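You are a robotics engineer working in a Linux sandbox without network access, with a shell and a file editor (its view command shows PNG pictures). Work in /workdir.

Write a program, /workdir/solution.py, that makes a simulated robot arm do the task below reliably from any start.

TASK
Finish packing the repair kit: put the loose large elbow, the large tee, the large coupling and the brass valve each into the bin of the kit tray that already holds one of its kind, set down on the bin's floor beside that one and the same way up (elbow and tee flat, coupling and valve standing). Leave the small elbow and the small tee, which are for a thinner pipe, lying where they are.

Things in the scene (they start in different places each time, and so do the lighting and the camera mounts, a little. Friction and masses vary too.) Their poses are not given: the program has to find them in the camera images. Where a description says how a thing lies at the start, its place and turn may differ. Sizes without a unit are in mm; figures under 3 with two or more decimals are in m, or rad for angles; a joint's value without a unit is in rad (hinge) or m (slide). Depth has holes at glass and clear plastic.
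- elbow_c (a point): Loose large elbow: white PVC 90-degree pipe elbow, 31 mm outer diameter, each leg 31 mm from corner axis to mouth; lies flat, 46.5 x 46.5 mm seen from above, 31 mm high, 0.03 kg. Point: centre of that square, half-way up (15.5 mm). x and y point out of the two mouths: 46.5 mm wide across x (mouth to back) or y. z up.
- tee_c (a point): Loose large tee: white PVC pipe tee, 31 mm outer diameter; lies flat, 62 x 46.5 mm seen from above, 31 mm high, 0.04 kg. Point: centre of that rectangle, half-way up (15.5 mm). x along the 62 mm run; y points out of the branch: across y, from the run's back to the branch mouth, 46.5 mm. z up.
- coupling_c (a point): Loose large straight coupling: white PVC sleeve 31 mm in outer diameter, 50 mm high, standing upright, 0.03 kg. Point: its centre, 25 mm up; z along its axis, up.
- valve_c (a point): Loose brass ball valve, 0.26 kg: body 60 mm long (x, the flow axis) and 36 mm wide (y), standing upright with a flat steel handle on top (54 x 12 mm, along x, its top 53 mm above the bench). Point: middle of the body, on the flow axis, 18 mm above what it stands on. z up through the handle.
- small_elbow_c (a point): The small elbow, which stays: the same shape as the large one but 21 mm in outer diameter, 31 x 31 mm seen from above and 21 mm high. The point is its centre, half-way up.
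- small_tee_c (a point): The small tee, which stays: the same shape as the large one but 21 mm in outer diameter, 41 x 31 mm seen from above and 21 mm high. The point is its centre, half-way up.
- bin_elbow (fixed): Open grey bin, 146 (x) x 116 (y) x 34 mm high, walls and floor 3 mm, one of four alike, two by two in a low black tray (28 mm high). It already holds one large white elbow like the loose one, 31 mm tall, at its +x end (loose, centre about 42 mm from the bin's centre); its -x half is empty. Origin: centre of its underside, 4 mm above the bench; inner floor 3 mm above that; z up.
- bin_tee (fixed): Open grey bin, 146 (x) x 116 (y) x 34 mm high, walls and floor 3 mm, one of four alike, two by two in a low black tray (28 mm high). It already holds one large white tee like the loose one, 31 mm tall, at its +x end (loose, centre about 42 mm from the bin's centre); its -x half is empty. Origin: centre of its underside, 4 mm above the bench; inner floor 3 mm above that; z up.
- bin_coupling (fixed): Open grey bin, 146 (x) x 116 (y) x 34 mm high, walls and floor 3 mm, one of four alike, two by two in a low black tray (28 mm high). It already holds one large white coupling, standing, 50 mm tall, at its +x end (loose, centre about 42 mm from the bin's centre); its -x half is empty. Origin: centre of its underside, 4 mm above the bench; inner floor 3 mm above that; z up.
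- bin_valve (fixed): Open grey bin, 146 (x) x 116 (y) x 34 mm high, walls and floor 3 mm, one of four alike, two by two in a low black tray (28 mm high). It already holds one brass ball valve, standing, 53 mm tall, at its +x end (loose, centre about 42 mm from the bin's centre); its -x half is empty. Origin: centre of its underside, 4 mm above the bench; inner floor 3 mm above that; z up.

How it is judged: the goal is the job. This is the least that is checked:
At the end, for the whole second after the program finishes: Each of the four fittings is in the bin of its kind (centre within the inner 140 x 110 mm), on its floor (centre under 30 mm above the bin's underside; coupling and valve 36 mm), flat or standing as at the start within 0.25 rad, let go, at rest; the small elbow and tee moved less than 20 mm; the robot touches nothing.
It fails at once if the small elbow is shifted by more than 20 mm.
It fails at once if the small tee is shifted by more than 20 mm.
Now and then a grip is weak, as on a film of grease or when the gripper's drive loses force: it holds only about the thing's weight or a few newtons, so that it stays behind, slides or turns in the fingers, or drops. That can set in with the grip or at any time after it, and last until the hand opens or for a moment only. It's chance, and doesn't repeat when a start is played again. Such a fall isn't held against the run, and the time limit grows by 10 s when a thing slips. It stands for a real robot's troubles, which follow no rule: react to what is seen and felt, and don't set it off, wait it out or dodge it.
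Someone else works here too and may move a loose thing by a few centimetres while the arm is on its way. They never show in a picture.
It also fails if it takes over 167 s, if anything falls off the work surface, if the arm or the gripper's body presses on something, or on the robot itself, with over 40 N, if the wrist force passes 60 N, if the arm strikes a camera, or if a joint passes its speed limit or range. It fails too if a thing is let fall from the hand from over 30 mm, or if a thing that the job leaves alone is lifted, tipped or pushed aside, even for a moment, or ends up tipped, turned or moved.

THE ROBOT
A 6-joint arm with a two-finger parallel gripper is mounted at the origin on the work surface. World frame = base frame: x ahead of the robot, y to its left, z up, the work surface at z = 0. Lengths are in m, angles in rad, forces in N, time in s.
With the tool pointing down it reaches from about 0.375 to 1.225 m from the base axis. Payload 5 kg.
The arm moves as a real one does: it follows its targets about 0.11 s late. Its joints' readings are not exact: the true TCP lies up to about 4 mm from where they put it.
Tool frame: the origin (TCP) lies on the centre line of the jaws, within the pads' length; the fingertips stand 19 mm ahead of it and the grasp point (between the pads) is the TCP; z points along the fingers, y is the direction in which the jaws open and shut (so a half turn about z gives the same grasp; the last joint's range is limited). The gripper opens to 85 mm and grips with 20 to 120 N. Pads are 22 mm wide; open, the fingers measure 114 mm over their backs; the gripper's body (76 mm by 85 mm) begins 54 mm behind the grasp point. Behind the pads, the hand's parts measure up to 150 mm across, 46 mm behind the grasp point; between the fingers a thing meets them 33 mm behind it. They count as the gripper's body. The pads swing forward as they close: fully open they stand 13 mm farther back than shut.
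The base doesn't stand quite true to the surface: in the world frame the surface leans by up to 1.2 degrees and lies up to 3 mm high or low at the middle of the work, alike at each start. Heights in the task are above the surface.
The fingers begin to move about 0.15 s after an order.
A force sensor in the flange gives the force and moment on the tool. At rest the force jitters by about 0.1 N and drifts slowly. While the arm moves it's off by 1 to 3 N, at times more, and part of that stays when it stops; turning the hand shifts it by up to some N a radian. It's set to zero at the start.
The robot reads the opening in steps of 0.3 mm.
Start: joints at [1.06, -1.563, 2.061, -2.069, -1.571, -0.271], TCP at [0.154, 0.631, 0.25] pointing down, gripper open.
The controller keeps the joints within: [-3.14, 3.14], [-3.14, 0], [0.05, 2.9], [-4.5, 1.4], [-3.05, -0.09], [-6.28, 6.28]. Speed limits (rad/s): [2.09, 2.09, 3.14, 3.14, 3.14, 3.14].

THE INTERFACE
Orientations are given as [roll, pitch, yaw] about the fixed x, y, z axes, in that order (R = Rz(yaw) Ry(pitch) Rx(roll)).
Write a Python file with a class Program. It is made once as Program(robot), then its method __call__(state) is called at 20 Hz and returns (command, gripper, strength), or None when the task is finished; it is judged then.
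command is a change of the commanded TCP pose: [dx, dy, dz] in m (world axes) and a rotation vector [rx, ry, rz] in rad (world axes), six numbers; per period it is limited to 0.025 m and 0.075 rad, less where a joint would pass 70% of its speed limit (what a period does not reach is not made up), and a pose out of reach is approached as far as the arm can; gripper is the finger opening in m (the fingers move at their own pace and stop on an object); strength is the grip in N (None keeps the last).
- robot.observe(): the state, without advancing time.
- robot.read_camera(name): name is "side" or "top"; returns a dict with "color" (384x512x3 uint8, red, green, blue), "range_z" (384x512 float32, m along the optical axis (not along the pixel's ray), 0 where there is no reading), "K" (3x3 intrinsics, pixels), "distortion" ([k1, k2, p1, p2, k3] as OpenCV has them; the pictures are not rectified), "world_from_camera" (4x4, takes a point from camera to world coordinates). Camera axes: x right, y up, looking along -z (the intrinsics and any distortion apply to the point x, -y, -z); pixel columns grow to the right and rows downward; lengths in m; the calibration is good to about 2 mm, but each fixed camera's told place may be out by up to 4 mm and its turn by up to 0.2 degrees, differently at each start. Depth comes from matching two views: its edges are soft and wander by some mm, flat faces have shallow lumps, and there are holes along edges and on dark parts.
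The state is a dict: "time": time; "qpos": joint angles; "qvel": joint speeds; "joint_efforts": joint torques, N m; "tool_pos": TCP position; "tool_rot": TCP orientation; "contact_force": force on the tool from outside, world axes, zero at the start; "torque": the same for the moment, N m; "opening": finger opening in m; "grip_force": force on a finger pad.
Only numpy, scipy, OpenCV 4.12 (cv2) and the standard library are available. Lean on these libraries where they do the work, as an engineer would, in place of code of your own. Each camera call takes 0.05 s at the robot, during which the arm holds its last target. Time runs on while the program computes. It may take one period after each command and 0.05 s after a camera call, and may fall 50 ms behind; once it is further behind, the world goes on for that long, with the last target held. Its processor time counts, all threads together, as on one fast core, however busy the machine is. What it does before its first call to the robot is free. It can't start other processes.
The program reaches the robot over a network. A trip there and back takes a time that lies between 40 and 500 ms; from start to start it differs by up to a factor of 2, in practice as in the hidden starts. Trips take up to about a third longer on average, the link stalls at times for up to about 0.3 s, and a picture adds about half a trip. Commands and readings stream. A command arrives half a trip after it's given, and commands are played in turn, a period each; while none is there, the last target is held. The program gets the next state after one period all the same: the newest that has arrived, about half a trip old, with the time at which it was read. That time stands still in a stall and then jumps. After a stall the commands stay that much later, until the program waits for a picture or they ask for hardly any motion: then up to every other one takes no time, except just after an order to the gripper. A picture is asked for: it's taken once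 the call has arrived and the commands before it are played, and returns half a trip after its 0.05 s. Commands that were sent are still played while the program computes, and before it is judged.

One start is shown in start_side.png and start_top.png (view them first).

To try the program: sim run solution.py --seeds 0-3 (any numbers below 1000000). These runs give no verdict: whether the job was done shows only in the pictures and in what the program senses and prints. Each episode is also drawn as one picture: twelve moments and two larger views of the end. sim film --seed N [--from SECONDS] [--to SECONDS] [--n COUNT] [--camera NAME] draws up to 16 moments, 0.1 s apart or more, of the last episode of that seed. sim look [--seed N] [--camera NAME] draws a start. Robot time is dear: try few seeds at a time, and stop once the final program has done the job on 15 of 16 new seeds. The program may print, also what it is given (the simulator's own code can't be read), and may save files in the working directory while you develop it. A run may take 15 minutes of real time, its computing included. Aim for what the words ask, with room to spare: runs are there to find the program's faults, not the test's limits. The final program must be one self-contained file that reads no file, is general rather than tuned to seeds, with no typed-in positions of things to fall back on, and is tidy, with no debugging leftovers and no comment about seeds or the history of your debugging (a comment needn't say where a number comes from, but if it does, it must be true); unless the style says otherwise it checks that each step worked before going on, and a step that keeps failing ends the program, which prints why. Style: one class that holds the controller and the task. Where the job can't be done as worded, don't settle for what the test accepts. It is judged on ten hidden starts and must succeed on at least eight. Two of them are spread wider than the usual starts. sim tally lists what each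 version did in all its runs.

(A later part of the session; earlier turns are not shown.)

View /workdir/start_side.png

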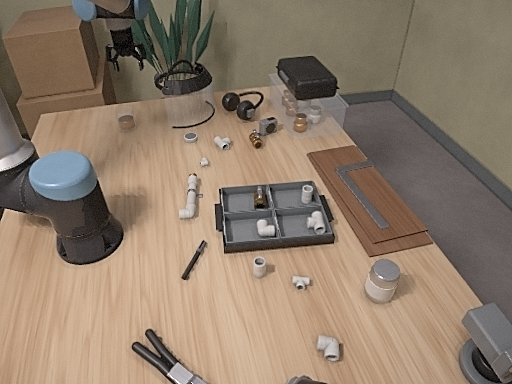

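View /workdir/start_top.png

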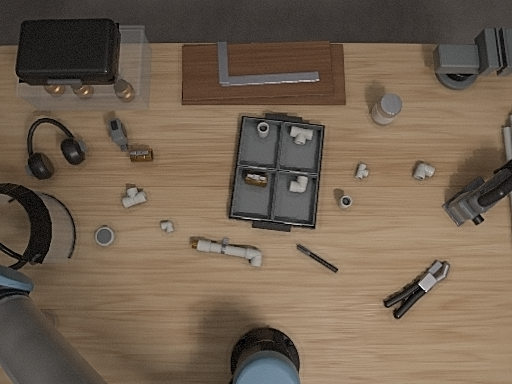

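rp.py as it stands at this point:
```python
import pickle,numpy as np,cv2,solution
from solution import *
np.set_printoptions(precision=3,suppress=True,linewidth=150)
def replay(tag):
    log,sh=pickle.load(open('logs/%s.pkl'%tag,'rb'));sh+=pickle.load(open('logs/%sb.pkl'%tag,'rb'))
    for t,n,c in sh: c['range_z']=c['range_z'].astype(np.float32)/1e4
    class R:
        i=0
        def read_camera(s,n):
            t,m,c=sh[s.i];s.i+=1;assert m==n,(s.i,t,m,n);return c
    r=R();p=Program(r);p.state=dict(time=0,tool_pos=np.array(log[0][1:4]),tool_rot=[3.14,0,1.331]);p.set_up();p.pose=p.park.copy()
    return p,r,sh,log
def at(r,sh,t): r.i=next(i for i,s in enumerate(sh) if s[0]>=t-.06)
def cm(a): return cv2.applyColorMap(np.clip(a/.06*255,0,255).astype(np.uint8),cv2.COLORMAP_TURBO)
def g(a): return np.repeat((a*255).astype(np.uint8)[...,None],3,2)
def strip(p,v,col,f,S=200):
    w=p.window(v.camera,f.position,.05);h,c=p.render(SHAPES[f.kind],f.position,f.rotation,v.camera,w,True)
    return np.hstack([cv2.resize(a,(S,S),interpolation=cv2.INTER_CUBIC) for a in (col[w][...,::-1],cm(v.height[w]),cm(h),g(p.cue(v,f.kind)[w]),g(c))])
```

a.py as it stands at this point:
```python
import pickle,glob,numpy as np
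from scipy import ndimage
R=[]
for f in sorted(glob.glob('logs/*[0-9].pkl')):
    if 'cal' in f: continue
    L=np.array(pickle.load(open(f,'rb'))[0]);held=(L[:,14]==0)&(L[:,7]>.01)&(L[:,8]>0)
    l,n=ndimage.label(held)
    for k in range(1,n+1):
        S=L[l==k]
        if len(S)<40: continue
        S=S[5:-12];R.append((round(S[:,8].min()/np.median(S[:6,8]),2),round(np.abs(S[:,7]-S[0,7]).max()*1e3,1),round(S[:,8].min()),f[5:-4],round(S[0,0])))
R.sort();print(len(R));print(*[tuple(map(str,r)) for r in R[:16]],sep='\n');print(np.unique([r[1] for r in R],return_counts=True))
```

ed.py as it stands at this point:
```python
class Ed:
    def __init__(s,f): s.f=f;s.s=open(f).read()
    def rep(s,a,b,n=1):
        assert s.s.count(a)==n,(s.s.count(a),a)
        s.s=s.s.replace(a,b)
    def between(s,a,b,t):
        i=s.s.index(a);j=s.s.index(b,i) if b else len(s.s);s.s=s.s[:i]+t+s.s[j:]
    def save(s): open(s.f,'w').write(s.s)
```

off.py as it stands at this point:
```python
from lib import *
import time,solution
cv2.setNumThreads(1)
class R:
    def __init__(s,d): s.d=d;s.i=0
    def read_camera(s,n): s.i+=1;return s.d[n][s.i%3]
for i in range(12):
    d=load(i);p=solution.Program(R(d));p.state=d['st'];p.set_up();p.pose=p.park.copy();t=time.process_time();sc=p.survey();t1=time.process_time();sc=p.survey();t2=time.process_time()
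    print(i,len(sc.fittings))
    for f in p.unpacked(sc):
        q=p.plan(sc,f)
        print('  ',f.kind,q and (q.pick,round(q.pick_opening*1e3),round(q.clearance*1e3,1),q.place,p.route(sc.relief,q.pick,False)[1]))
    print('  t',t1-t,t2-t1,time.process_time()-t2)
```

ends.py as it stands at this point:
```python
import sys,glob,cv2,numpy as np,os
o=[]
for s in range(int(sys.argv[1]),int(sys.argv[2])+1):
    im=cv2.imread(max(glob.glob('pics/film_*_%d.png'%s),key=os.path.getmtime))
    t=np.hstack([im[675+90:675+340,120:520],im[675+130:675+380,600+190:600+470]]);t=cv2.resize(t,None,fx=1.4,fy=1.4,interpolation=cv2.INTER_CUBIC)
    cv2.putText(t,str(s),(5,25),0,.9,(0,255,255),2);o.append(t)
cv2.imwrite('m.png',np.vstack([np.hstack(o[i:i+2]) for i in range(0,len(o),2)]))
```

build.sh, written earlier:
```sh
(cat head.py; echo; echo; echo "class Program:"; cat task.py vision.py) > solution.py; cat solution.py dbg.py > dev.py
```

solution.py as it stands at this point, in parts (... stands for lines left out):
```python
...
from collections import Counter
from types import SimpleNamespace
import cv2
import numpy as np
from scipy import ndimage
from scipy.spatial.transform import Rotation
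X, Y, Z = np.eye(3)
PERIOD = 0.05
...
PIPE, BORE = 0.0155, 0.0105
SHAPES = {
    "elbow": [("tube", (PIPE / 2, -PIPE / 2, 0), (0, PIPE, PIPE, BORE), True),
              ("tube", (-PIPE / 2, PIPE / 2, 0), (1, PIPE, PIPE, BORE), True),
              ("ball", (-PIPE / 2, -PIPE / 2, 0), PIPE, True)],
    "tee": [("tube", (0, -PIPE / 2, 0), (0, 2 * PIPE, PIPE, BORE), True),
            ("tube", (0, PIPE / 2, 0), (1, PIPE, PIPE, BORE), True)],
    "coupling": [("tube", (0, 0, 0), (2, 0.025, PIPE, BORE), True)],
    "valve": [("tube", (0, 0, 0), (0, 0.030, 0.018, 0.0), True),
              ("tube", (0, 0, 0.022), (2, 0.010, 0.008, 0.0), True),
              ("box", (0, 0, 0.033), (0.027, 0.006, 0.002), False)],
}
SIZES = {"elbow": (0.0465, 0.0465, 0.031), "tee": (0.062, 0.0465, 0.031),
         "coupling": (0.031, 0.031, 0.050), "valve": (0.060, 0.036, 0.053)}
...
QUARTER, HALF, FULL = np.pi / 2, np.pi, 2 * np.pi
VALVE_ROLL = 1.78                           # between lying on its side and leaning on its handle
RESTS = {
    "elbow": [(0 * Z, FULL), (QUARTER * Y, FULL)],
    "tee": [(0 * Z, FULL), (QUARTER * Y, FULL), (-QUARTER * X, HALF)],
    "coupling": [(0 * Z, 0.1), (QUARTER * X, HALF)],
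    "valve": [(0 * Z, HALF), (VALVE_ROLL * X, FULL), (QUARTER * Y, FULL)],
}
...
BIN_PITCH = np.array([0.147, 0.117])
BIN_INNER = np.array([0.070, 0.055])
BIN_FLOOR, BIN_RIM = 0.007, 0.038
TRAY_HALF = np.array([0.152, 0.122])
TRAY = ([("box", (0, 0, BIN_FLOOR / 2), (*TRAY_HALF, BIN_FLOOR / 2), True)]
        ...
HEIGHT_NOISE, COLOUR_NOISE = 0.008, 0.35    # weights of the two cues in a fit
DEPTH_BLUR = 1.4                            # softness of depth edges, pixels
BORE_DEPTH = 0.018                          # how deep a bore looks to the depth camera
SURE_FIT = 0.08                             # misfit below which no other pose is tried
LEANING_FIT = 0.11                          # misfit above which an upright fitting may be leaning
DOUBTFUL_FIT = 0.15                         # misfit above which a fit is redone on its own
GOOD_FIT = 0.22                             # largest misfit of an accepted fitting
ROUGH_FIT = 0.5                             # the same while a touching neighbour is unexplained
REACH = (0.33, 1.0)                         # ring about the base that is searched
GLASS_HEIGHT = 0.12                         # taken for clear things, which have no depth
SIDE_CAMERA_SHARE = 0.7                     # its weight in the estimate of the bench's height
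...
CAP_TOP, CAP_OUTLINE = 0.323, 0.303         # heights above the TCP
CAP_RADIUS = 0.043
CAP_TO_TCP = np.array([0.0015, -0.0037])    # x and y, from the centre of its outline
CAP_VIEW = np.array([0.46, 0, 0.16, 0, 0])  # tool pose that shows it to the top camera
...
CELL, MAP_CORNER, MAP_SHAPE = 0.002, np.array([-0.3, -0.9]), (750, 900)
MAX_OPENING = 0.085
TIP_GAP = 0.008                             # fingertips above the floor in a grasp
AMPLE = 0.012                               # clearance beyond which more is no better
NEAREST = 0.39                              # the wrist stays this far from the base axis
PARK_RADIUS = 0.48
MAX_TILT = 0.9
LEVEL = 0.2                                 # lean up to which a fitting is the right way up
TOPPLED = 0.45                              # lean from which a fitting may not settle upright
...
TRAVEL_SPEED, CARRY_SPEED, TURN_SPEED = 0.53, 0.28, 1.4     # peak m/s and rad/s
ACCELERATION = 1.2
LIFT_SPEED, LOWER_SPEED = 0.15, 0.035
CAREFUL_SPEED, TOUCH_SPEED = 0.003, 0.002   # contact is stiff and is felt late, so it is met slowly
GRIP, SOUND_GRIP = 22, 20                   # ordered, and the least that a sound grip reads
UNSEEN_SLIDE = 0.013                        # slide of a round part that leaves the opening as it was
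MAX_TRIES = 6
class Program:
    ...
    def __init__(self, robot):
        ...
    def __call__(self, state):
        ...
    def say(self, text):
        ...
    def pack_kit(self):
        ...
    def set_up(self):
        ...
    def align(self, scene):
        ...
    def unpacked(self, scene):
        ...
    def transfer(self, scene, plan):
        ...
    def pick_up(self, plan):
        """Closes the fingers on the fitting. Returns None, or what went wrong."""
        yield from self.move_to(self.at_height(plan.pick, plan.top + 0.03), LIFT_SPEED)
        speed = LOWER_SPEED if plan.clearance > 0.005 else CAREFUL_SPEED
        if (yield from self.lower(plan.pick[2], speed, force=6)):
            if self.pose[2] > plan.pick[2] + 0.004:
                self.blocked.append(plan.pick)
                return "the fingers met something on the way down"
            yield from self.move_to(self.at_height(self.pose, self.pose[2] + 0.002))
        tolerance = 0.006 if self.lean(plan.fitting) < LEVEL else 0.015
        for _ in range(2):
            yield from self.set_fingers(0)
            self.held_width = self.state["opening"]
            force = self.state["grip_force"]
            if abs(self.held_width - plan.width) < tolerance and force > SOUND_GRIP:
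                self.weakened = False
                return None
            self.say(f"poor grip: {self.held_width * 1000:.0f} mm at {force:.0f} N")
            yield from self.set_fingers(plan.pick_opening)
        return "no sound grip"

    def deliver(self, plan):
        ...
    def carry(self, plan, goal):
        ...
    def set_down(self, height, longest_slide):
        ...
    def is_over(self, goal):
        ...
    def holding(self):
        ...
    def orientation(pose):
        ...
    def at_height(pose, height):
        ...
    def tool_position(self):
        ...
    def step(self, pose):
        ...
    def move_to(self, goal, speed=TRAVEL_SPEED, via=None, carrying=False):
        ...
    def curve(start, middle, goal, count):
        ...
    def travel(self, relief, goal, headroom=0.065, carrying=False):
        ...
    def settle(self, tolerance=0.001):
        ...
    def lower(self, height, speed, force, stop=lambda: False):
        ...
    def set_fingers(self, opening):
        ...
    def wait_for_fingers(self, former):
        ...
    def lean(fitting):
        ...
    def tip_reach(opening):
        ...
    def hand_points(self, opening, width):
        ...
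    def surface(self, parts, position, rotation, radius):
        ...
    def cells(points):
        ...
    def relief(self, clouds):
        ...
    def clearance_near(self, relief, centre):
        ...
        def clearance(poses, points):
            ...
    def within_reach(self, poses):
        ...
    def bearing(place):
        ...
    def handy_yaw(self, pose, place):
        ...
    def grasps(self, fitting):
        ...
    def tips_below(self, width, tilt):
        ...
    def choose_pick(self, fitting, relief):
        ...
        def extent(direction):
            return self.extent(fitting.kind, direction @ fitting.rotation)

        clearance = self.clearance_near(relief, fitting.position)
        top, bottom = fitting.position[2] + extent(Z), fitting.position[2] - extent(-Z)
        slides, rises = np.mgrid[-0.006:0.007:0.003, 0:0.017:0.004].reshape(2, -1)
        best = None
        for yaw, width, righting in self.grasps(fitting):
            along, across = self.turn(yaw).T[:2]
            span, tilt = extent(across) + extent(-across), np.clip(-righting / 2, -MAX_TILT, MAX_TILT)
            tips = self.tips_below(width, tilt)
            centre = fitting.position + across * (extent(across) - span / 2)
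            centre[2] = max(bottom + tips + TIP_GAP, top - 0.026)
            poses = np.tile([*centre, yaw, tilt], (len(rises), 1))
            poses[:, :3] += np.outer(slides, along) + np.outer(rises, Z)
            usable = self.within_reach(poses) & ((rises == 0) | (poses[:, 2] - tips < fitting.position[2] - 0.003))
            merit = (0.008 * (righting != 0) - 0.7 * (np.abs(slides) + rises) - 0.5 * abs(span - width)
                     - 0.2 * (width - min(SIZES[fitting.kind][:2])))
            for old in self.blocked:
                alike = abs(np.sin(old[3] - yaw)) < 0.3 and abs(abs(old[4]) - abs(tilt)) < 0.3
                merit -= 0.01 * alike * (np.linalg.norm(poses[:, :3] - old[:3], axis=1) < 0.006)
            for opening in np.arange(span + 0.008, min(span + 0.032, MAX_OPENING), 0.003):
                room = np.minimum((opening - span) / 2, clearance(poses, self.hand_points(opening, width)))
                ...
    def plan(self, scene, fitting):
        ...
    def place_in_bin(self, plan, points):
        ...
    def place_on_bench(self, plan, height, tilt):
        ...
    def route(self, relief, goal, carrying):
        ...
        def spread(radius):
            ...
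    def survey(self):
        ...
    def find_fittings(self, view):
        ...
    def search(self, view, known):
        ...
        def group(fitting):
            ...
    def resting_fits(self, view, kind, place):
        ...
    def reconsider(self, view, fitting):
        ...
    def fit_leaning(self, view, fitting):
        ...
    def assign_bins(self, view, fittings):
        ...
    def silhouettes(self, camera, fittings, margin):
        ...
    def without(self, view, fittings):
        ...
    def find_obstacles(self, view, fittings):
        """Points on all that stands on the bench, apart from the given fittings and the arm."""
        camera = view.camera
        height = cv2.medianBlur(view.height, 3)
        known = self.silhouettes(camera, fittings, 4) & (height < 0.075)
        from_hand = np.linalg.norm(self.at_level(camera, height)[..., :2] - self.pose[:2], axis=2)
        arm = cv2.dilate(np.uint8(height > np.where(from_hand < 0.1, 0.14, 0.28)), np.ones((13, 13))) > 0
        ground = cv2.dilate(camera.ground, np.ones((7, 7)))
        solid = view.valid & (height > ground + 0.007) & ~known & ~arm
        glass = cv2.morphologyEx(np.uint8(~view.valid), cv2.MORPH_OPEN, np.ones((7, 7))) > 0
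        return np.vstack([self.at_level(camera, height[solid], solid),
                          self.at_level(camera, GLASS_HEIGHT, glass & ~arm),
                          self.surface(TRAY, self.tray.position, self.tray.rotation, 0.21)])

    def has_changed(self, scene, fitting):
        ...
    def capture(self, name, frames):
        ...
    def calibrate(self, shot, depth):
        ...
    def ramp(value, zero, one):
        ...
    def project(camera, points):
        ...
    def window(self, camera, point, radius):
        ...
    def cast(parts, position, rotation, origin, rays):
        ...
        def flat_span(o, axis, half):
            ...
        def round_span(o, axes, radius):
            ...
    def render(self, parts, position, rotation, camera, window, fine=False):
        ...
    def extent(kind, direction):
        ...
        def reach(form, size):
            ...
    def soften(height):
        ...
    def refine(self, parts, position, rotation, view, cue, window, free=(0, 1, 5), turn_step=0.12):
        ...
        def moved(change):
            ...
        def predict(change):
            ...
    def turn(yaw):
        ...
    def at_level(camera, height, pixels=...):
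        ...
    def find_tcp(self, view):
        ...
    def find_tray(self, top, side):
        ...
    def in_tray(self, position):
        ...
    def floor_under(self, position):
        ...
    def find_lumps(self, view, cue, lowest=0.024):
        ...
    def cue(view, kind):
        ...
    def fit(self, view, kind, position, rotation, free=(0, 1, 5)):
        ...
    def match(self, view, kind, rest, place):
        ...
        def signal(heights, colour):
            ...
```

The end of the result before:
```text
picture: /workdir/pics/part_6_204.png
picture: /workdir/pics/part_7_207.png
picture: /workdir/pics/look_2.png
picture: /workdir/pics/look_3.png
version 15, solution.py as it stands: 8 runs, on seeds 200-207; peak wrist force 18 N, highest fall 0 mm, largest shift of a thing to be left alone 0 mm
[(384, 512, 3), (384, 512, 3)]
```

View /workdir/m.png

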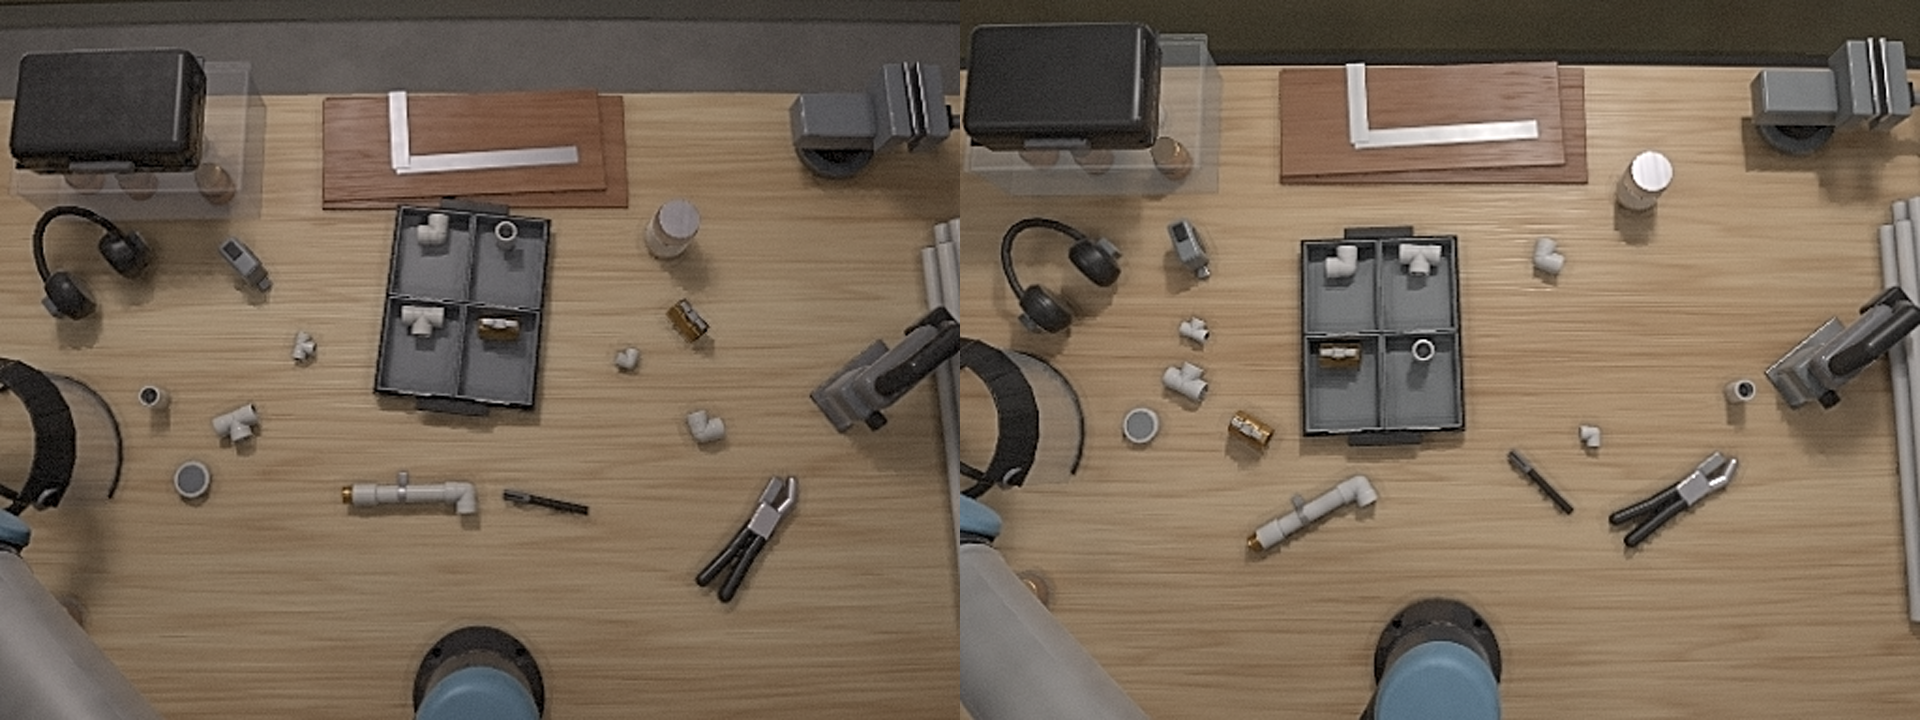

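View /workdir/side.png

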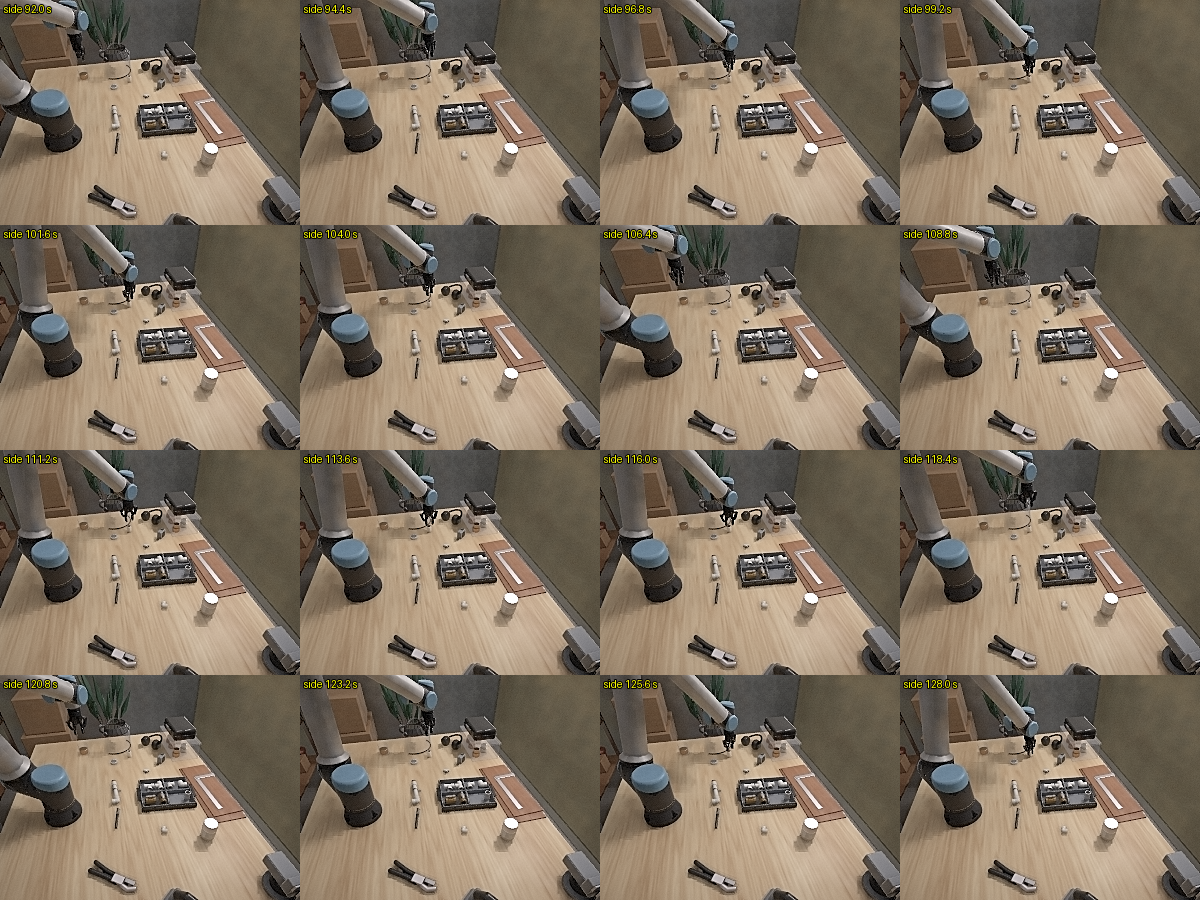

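```bash
cd /workdir; cat > only.py <<'E'

_D = Program
class Program(_D):
    n=0
    def unpacked(s,sc):
        s.n+=1
        if s.n>1: raise RuntimeError('test over')
        return [f for f in super().unpacked(sc) if f.kind=='coupling']
    def deliver(s,p):
        yield from s.set_fingers(p.pick_opening); return 'ok'
E
cat dev.py only.py > dev6.py; sim run dev6.py --seeds 204-204 | tee o1.txt; sim run dev6.py --seeds 207-207 | tee o2.txt; cat > a.py <<'E'
from rp import *
import re
o=[]
for fn in ('o1.txt','o2.txt'):
    tag=re.search(r'log (\d+)',open(fn).read())[1]
    p,r,sh,log=replay(tag);sc=p.survey();f=[f for f in p.unpacked(sc) if f.kind=='coupling'][0];q=p.plan(sc,f);print(f.position,q.pick,q.clearance,q.pick_opening)
    i,j=p.cells(f.position);H=cv2.dilate(q.relief,np.ones((2,2)))[i-80:i+80,j-80:j+80][::-1,::-1]
    im=cv2.resize(cv2.applyColorMap(np.clip(H/.3*255,0,255).astype(np.uint8),cv2.COLORMAP_TURBO),None,fx=4,fy=4,interpolation=cv2.INTER_NEAREST)
    for w in p.orientation(q.pick).apply(p.hand_points(q.pick_opening,q.width))+q.pick[:3]:
        cv2.circle(im,(int(320-(w[1]-f.position[1])*2000),int(320-(w[0]-f.position[0])*2000)),1,(255,255,255))
    w=p.window(p.cameras['top'],f.position,.16);w2=p.window(p.cameras['side'],f.position+.05*Z,.2)
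    o.append(np.hstack([im,cv2.resize(sh[6][2]['color'][w][...,::-1],(640,640),interpolation=cv2.INTER_CUBIC),cv2.resize(sh[4][2]['color'][w2][...,::-1],(640,640),interpolation=cv2.INTER_CUBIC)]))
cv2.imwrite('m.png',np.vstack(o))
E
python3 a.py
```

View /workdir/m.png

```text
seed 204: ran (25.36 s, 2.08 s of it while the program computed)
  peaks (forces smoothed over 0.04 s; joint_speed as a share of its limit): {'wrist_N': 3.12, 'joint_speed': 0.58}
  printed:
    [  2.4 s] see e:0.03 v:0.03 v:0.03 t:0.04 c:0.05 c:0.06 e:0.07 t:0.08
    [  9.0 s] offset [ 0.7 -5.   1.5]
    [  9.0 s] coupling pick [0.439 0.485 0.026 2.356 0.   ] open 48 room 7.4 place [ 0.618 -0.047  0.033  3.039  0.   ]
    [ 19.8 s] coupling: ok
    [ 22.3 s] see e:0.03 v:0.04 v:0.03 t:0.03 c:0.06 e:0.08 t:0.07 c:0.04
    [ 22.3 s]   off target [-67.1  -3.1]
    [ 22.3 s] giving up: test over
    log 72441105 qv [0.58 0.24 0.14 0.11 0.   0.26] at 6.5583 F 5 at 6.7
seed 204 drawn, picture: /workdir/pics/film_74_204.png
1 run
seed 207: ran (43.79 s, 2.08 s of it while the program computed)
  peaks (forces smoothed over 0.04 s; joint_speed as a share of its limit): {'wrist_N': 4.44, 'joint_speed': 0.57}; upsets: ['elbow was moved 16 mm at 8.3 s']
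  printed:
    [  2.6 s] see t:0.03 e:0.03 v:0.04 e:0.05 v:0.05 t:0.06 c:0.07 c:0.07
    [  9.9 s] offset [-4.2 -1.   1.4]
    [  9.9 s] coupling pick [ 0.4   -0.468  0.026  0.785  0.   ] open 42 room 1.9 place [0.393 0.021 0.033 0.039 0.   ]
    [ 36.1 s] coupling: ok
    [ 40.2 s] see t:0.03 e:0.04 v:0.04 e:0.06 v:0.06 t:0.06 c:0.07 c:0.07
    [ 40.2 s]   off target [69.1 -3. ]
    [ 40.2 s] giving up: test over
    log 19152620 qv [0.57 0.24 0.14 0.1  0.   0.43] at 7.4583 F 5 at 8.0
seed 207 drawn, picture: /workdir/pics/film_75_207.png
1 run
[0.435 0.489 0.025] [0.439 0.485 0.026 2.356 0.   ] 0.007387200370430946 0.04800000000000001
[ 0.4   -0.468  0.025] [ 0.4   -0.468  0.026  0.785  0.   ] 0.0019100001081824303 0.042
```

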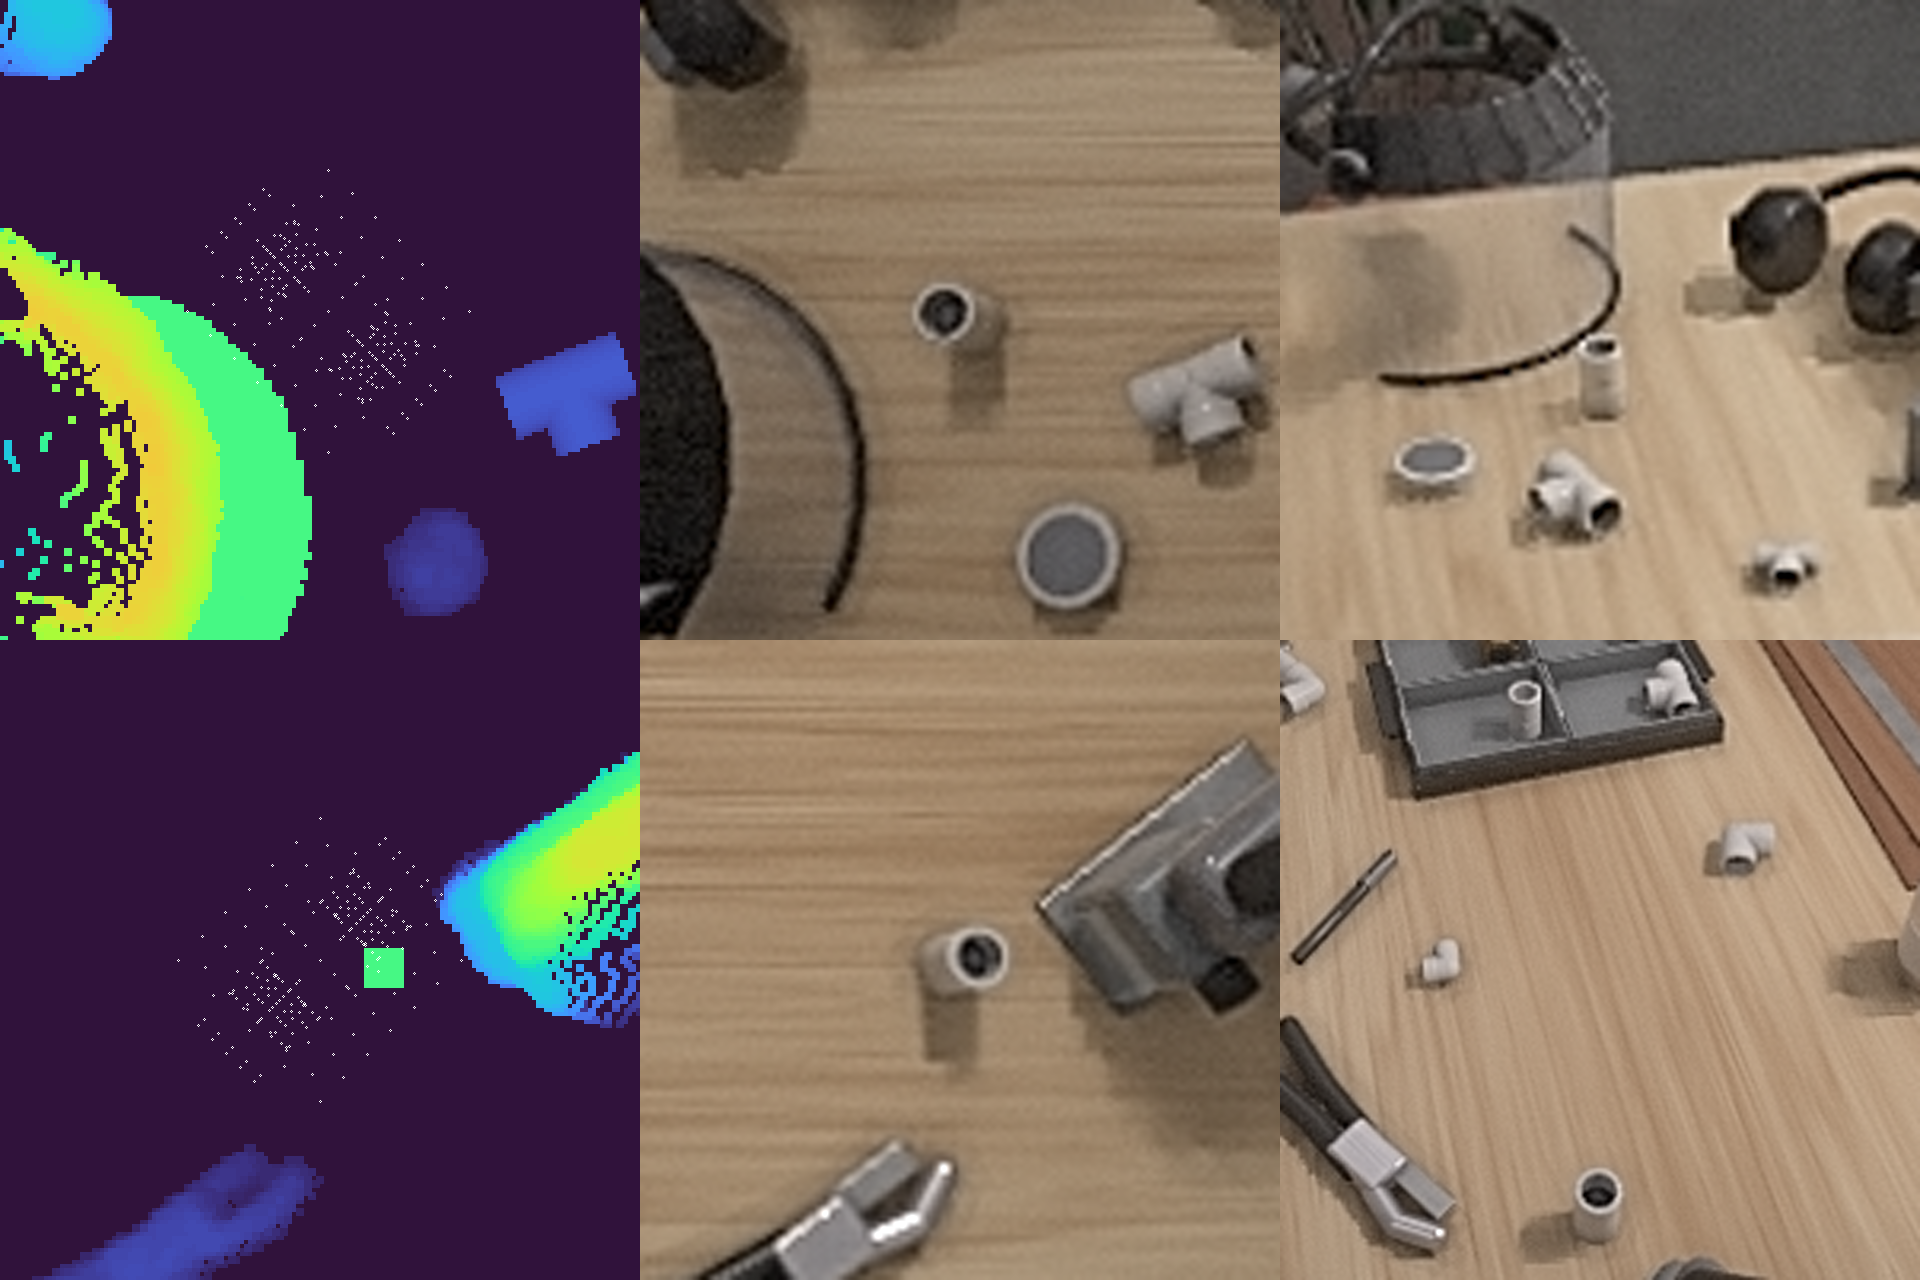

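```bash
cd /workdir; python3 - <<'E'
from ed import Ed
e=Ed('task.py')
e.rep("np.uint8(~view.valid), cv2.MORPH_OPEN, np.ones((7, 7))) > 0","np.uint8(~view.valid & ~known), cv2.MORPH_OPEN, np.ones((9, 9))) > 0")
e.rep("self.at_level(camera, GLASS_HEIGHT, glass & ~arm),","self.at_level(camera, 0.0, glass & ~arm) + GLASS_HEIGHT * Z,")
e.rep("room = np.minimum((opening - span) / 2, clearance(poses, self.hand_points(opening, width)))","inside = (opening - span) / 2 - AIM_ERROR\n                room = np.minimum(inside, clearance(poses, self.hand_points(opening, width)))")
e.rep("np.arange(span + 0.008, min(span + 0.032, MAX_OPENING), 0.003)","np.arange(span + 0.010, min(span + 0.035, MAX_OPENING), 0.003)")
e.rep("plan.clearance > 0.005","plan.clearance > 0.006")
e.rep("""        yield from self.move_to(self.at_height(plan.pick, plan.top + 0.03), LIFT_SPEED)
""","""        yield from self.move_to(self.at_height(plan.pick, plan.top + 0.025), LIFT_SPEED)
""")
e.save()
e=Ed('head.py')
e.rep("AMPLE =","AIM_ERROR = 0.002                           # extra room wanted between the pads and the fitting\nAMPLE =")
e.save()
E
sh build.sh; python3 a.py; OMP_NUM_THREADS=1 python3 off.py | grep array | sed 's/array.*\]), \([0-9]*\), np.float..(\([0-9.]*\)).*/\1 \2/' | tr -s ' ' | tr '\n' ';'
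```

```text
[0.435 0.489 0.025] [0.435 0.489 0.026 1.833 0.   ] 0.015000000000000015 0.06500000000000003
[ 0.4   -0.468  0.025] [ 0.4   -0.468  0.026  1.571  0.   ] 0.015000000000000015 0.06500000000000003
 valve (85 10.5; tee (81 15.0; elbow (81 15.0; coupling (65 15.0; valve (70 15.0; elbow (81 15.0; tee (81 15.0; coupling (65 15.0; valve (70 15.0; tee (81 15.0; elbow (81 15.0; coupling (65 15.0; elbow (81 15.0; valve (70 15.0; tee (72 9.6; coupling (65 15.0; valve (70 15.0; tee (81 15.0; elbow (81 15.0; coupling (65 15.0; valve (70 15.0; coupling (65 15.0; tee (81 11.2; elbow (81 15.0; elbow (81 15.0; valve (70 15.0; coupling (65 15.0; tee (81 15.0; elbow (81 15.0; coupling (65 15.0; tee (81 15.0; valve (70 15.0; valve (70 15.0; tee (81 15.0; coupling (65 15.0; elbow (81 15.0; valve (70 15.0; tee (69 9.0; elbow (81 15.0; coupling (65 15.0; valve (70 15.0; elbow (81 15.0; tee (81 15.0; coupling (65 15.0; elbow (81 15.0; tee (84 9.0; valve (70 15.0; coupling (65 15.0;
```

```bash
cd /workdir; sim run solution.py --seeds 300-307 | grep -v "drawn\|printed\|set down in its bin"; python3 ends.py 300 307; cp m.png e1.png
```

View /workdir/e1.png

```text
seed 300: ran (130.69 s, 2.88 s of it while the program computed)
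  peaks (forces smoothed over 0.04 s; joint_speed as a share of its limit): {'wrist_N': 16.92, 'joint_speed': 0.58}; upsets: ['elbow was moved 15 mm at 12.3 s']
    [ 92.5 s] the grip faltered, lowering slowly
    [101.4 s] valve: it shifted and was put back
    [127.0 s] all four fittings are in their bins
seed 301: ran (118.65 s, 3.48 s of it while the program computed)
  peaks (forces smoothed over 0.04 s; joint_speed as a share of its limit): {'wrist_N': 14.51, 'joint_speed': 0.58}; upsets: ['elbow was moved 23 mm at 7.2 s']
    [ 12.3 s] elbow: it or a neighbour was moved
    [ 55.3 s] the grip faltered, lowering slowly
    [115.4 s] all four fittings are in their bins
seed 302: ran (114.08 s, 3.33 s of it while the program computed)
  peaks (forces smoothed over 0.04 s; joint_speed as a share of its limit): {'wrist_N': 10.63, 'joint_speed': 0.59}; upsets: ['elbow was moved 35 mm at 6.8 s']
    [ 19.8 s] the grip faltered, lowering slowly
    [111.1 s] all four fittings are in their bins
seed 303: ran (101.5 s, 2.91 s of it while the program computed)
  peaks (forces smoothed over 0.04 s; joint_speed as a share of its limit): {'wrist_N': 14.18, 'joint_speed': 0.58}
    [ 44.3 s] the grip faltered, lowering slowly
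    [ 98.6 s] all four fittings are in their bins
seed 304: ran (107.66 s, 3.36 s of it while the program computed)
  peaks (forces smoothed over 0.04 s; joint_speed as a share of its limit): {'wrist_N': 18.64, 'joint_speed': 0.58}
    [104.1 s] all four fittings are in their bins
seed 305: ran (116.89 s, 3.69 s of it while the program computed)
  peaks (forces smoothed over 0.04 s; joint_speed as a share of its limit): {'wrist_N': 14.42, 'joint_speed': 0.58}; upsets: ['elbow was moved 32 mm at 8.4 s']
    [ 12.0 s] elbow: it or a neighbour was moved
    [ 77.9 s] the grip faltered, lowering slowly
    [113.8 s] all four fittings are in their bins
seed 306: ran (121.37 s, 3.73 s of it while the program computed)
  peaks (forces smoothed over 0.04 s; joint_speed as a share of its limit): {'wrist_N': 16.24, 'joint_speed': 0.58}; upsets: ['elbow was moved 31 mm at 8.1 s']
    [ 13.6 s] elbow: it or a neighbour was moved
    [117.7 s] all four fittings are in their bins
seed 307: ran (110.55 s, 2.54 s of it while the program computed)
  peaks (forces smoothed over 0.04 s; joint_speed as a share of its limit): {'wrist_N': 16.44, 'joint_speed': 0.59}
    [106.9 s] all four fittings are in their bins
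8 run
```

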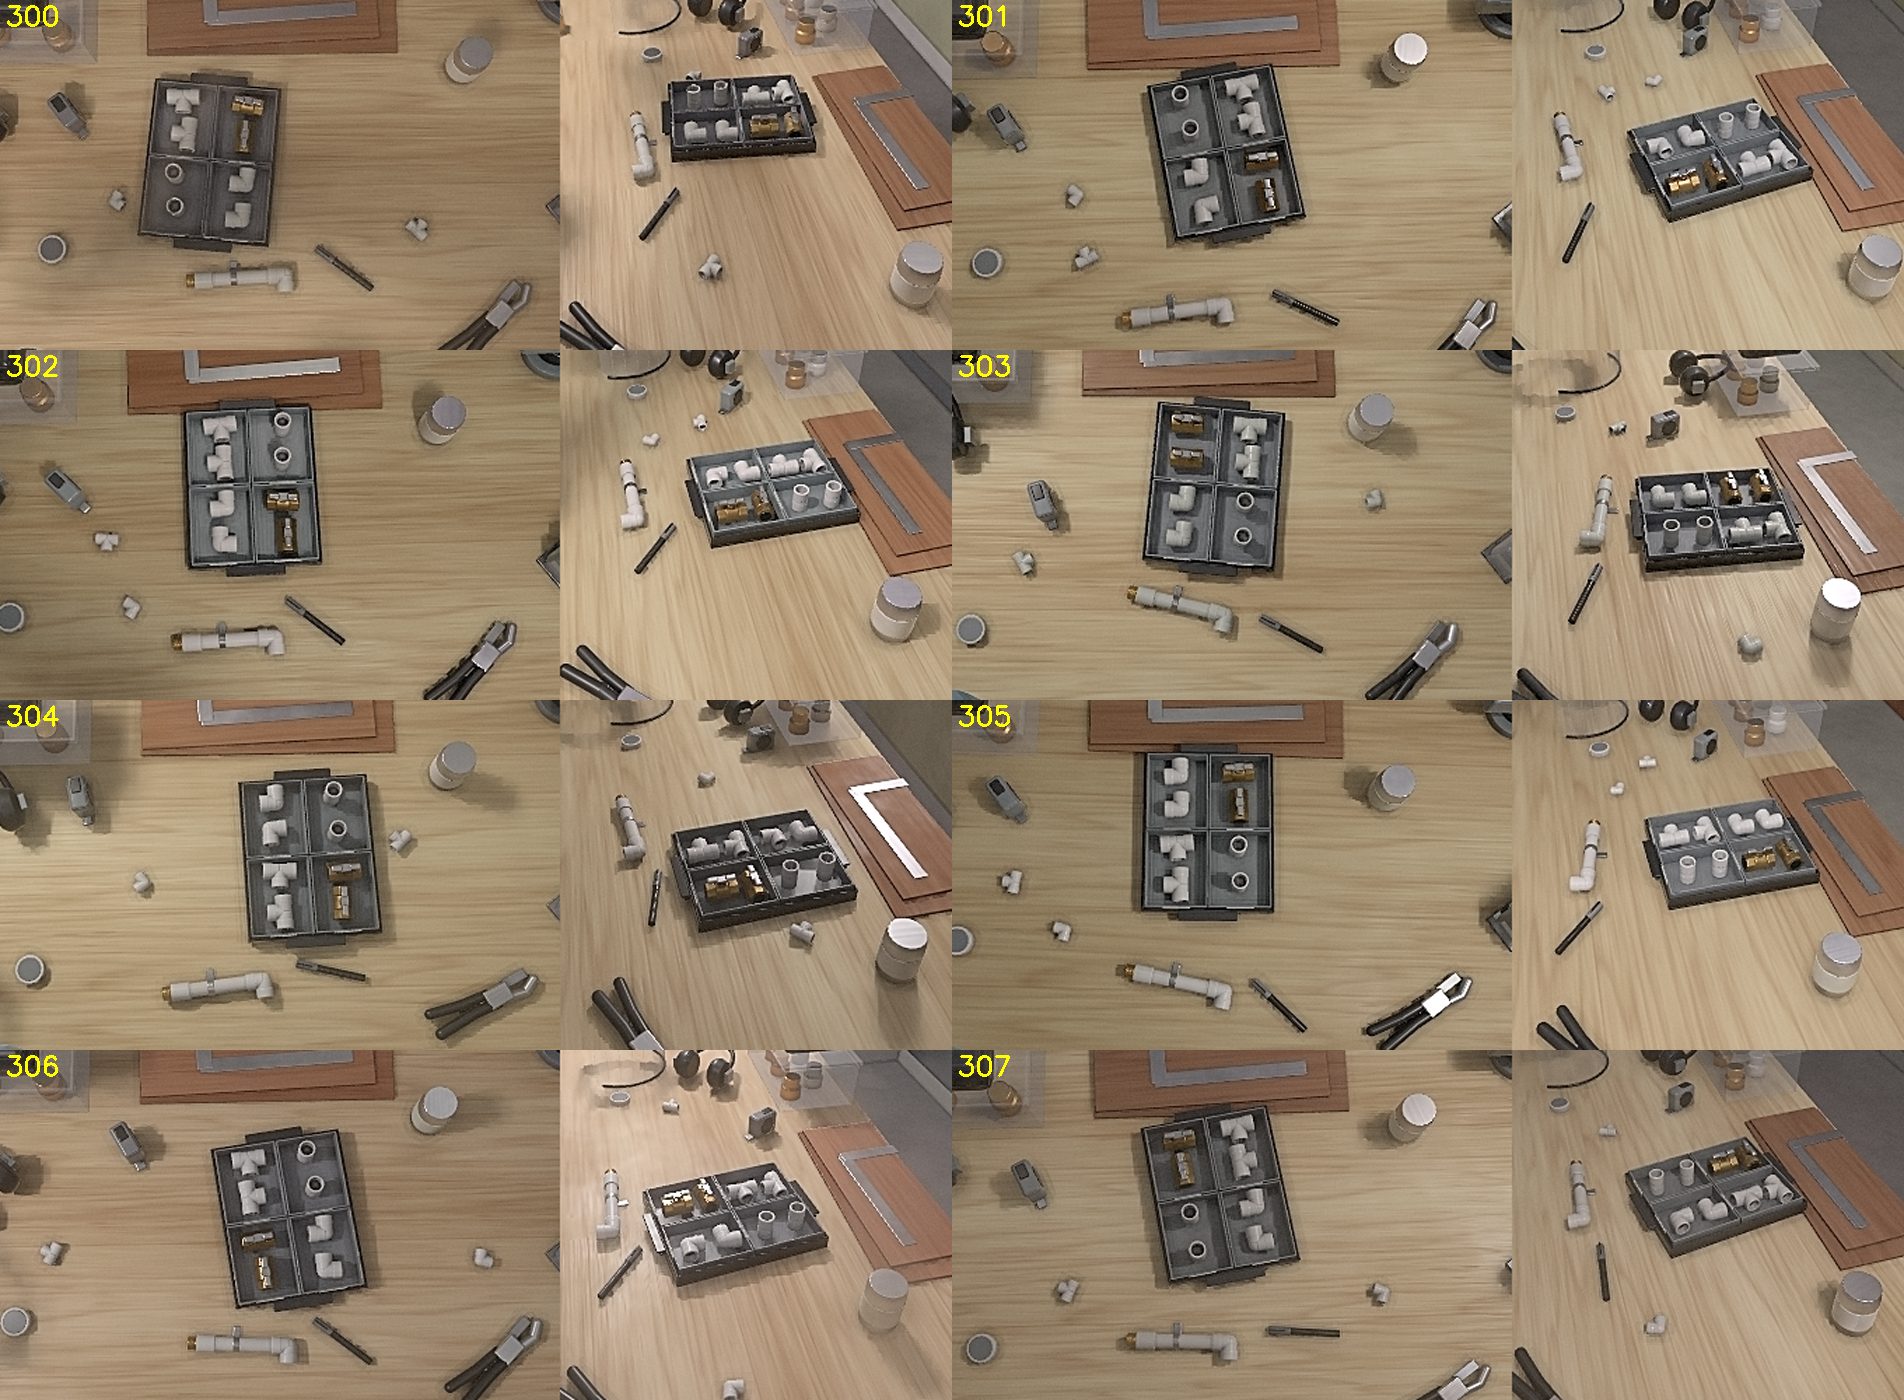

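```bash
cd /workdir; sim run solution.py --seeds 308-315 | grep -v "drawn\|printed\|set down in its bin"; python3 ends.py 308 315; cp m.png e2.png; sim tally | tail -2; grep -n -i "seed\|dbg\|open(\|pickle" solution.py; grep -c "^class" solution.py; wc -l solution.py
```

View /workdir/e2.png

```text
seed 308: ran (100.71 s, 3.19 s of it while the program computed)
  peaks (forces smoothed over 0.04 s; joint_speed as a share of its limit): {'wrist_N': 13.54, 'joint_speed': 0.58}; upsets: ['elbow was moved 21 mm at 6.5 s']
    [ 97.8 s] all four fittings are in their bins
seed 309: ran (135.52 s, 3.6 s of it while the program computed)
  peaks (forces smoothed over 0.04 s; joint_speed as a share of its limit): {'wrist_N': 17.91, 'joint_speed': 0.58}
    [ 42.0 s] the grip faltered, lowering slowly
    [ 71.7 s] the grip faltered, lowering slowly
    [ 83.3 s] valve: it shifted and was put back
    [132.6 s] all four fittings are in their bins
seed 310: ran (107.87 s, 2.62 s of it while the program computed)
  peaks (forces smoothed over 0.04 s; joint_speed as a share of its limit): {'wrist_N': 20.55, 'joint_speed': 0.58}
    [104.1 s] all four fittings are in their bins
seed 311: ran (97.94 s, 3.03 s of it while the program computed)
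  peaks (forces smoothed over 0.04 s; joint_speed as a share of its limit): {'wrist_N': 20.17, 'joint_speed': 0.57}
    [ 94.7 s] all four fittings are in their bins
seed 312: ran (126.08 s, 3.68 s of it while the program computed)
  peaks (forces smoothed over 0.04 s; joint_speed as a share of its limit): {'wrist_N': 14.45, 'joint_speed': 0.58}; upsets: ['elbow was moved 31 mm at 12.1 s']
    [ 12.7 s] coupling: it or a neighbour was moved
    [100.5 s] the grip faltered, lowering slowly
    [122.7 s] all four fittings are in their bins
seed 313: ran (116.47 s, 4.0 s of it while the program computed)
  peaks (forces smoothed over 0.04 s; joint_speed as a share of its limit): {'wrist_N': 15.23, 'joint_speed': 0.58}; upsets: ['elbow was moved 16 mm at 11.5 s']
    [ 12.5 s] elbow: it or a neighbour was moved
    [101.4 s] the grip faltered, lowering slowly
    [113.1 s] all four fittings are in their bins
seed 314: ran (111.23 s, 3.35 s of it while the program computed)
  peaks (forces smoothed over 0.04 s; joint_speed as a share of its limit): {'wrist_N': 8.93, 'joint_speed': 0.58}; upsets: ['elbow was moved 18 mm at 34.0 s']
    [ 36.1 s] valve: it or a neighbour was moved
    [108.0 s] all four fittings are in their bins
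seed 315: ran (101.07 s, 3.03 s of it while the program computed)
  peaks (forces smoothed over 0.04 s; joint_speed as a share of its limit): {'wrist_N': 13.6, 'joint_speed': 0.58}
    [ 98.0 s] all four fittings are in their bins
8 run
version 16, dev6.py: 2 runs, on seeds 204,207; peak wrist force 4 N, highest fall 0 mm, largest shift of a thing to be left alone 0 mm
version 17, solution.py as it stands: 16 runs, on seeds 300-315; peak wrist force 21 N, highest fall 0 mm, largest shift of a thing to be left alone 0 mm
1
1064 solution.py
```

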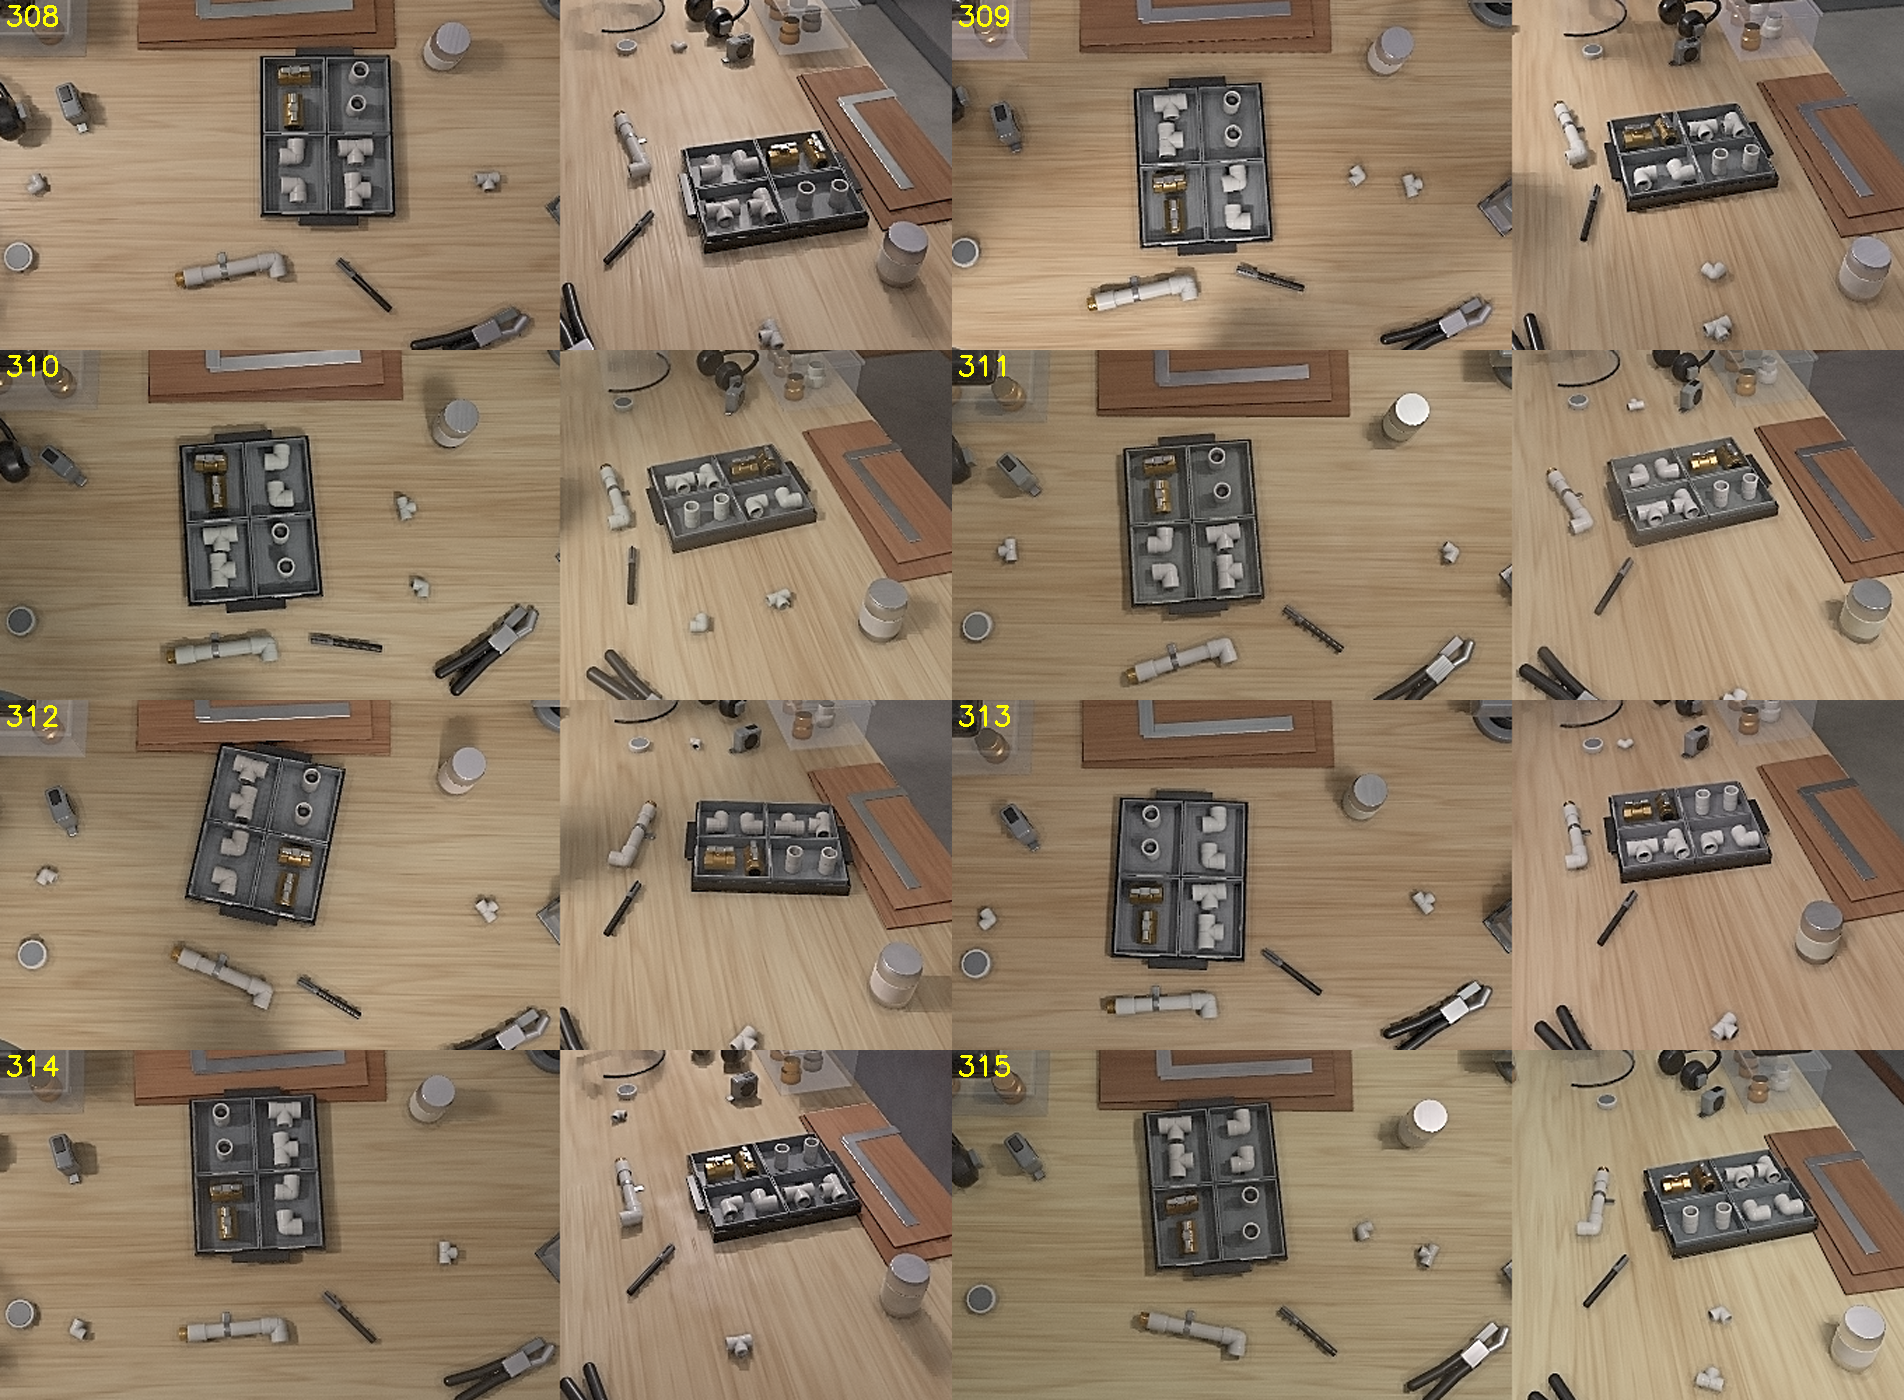

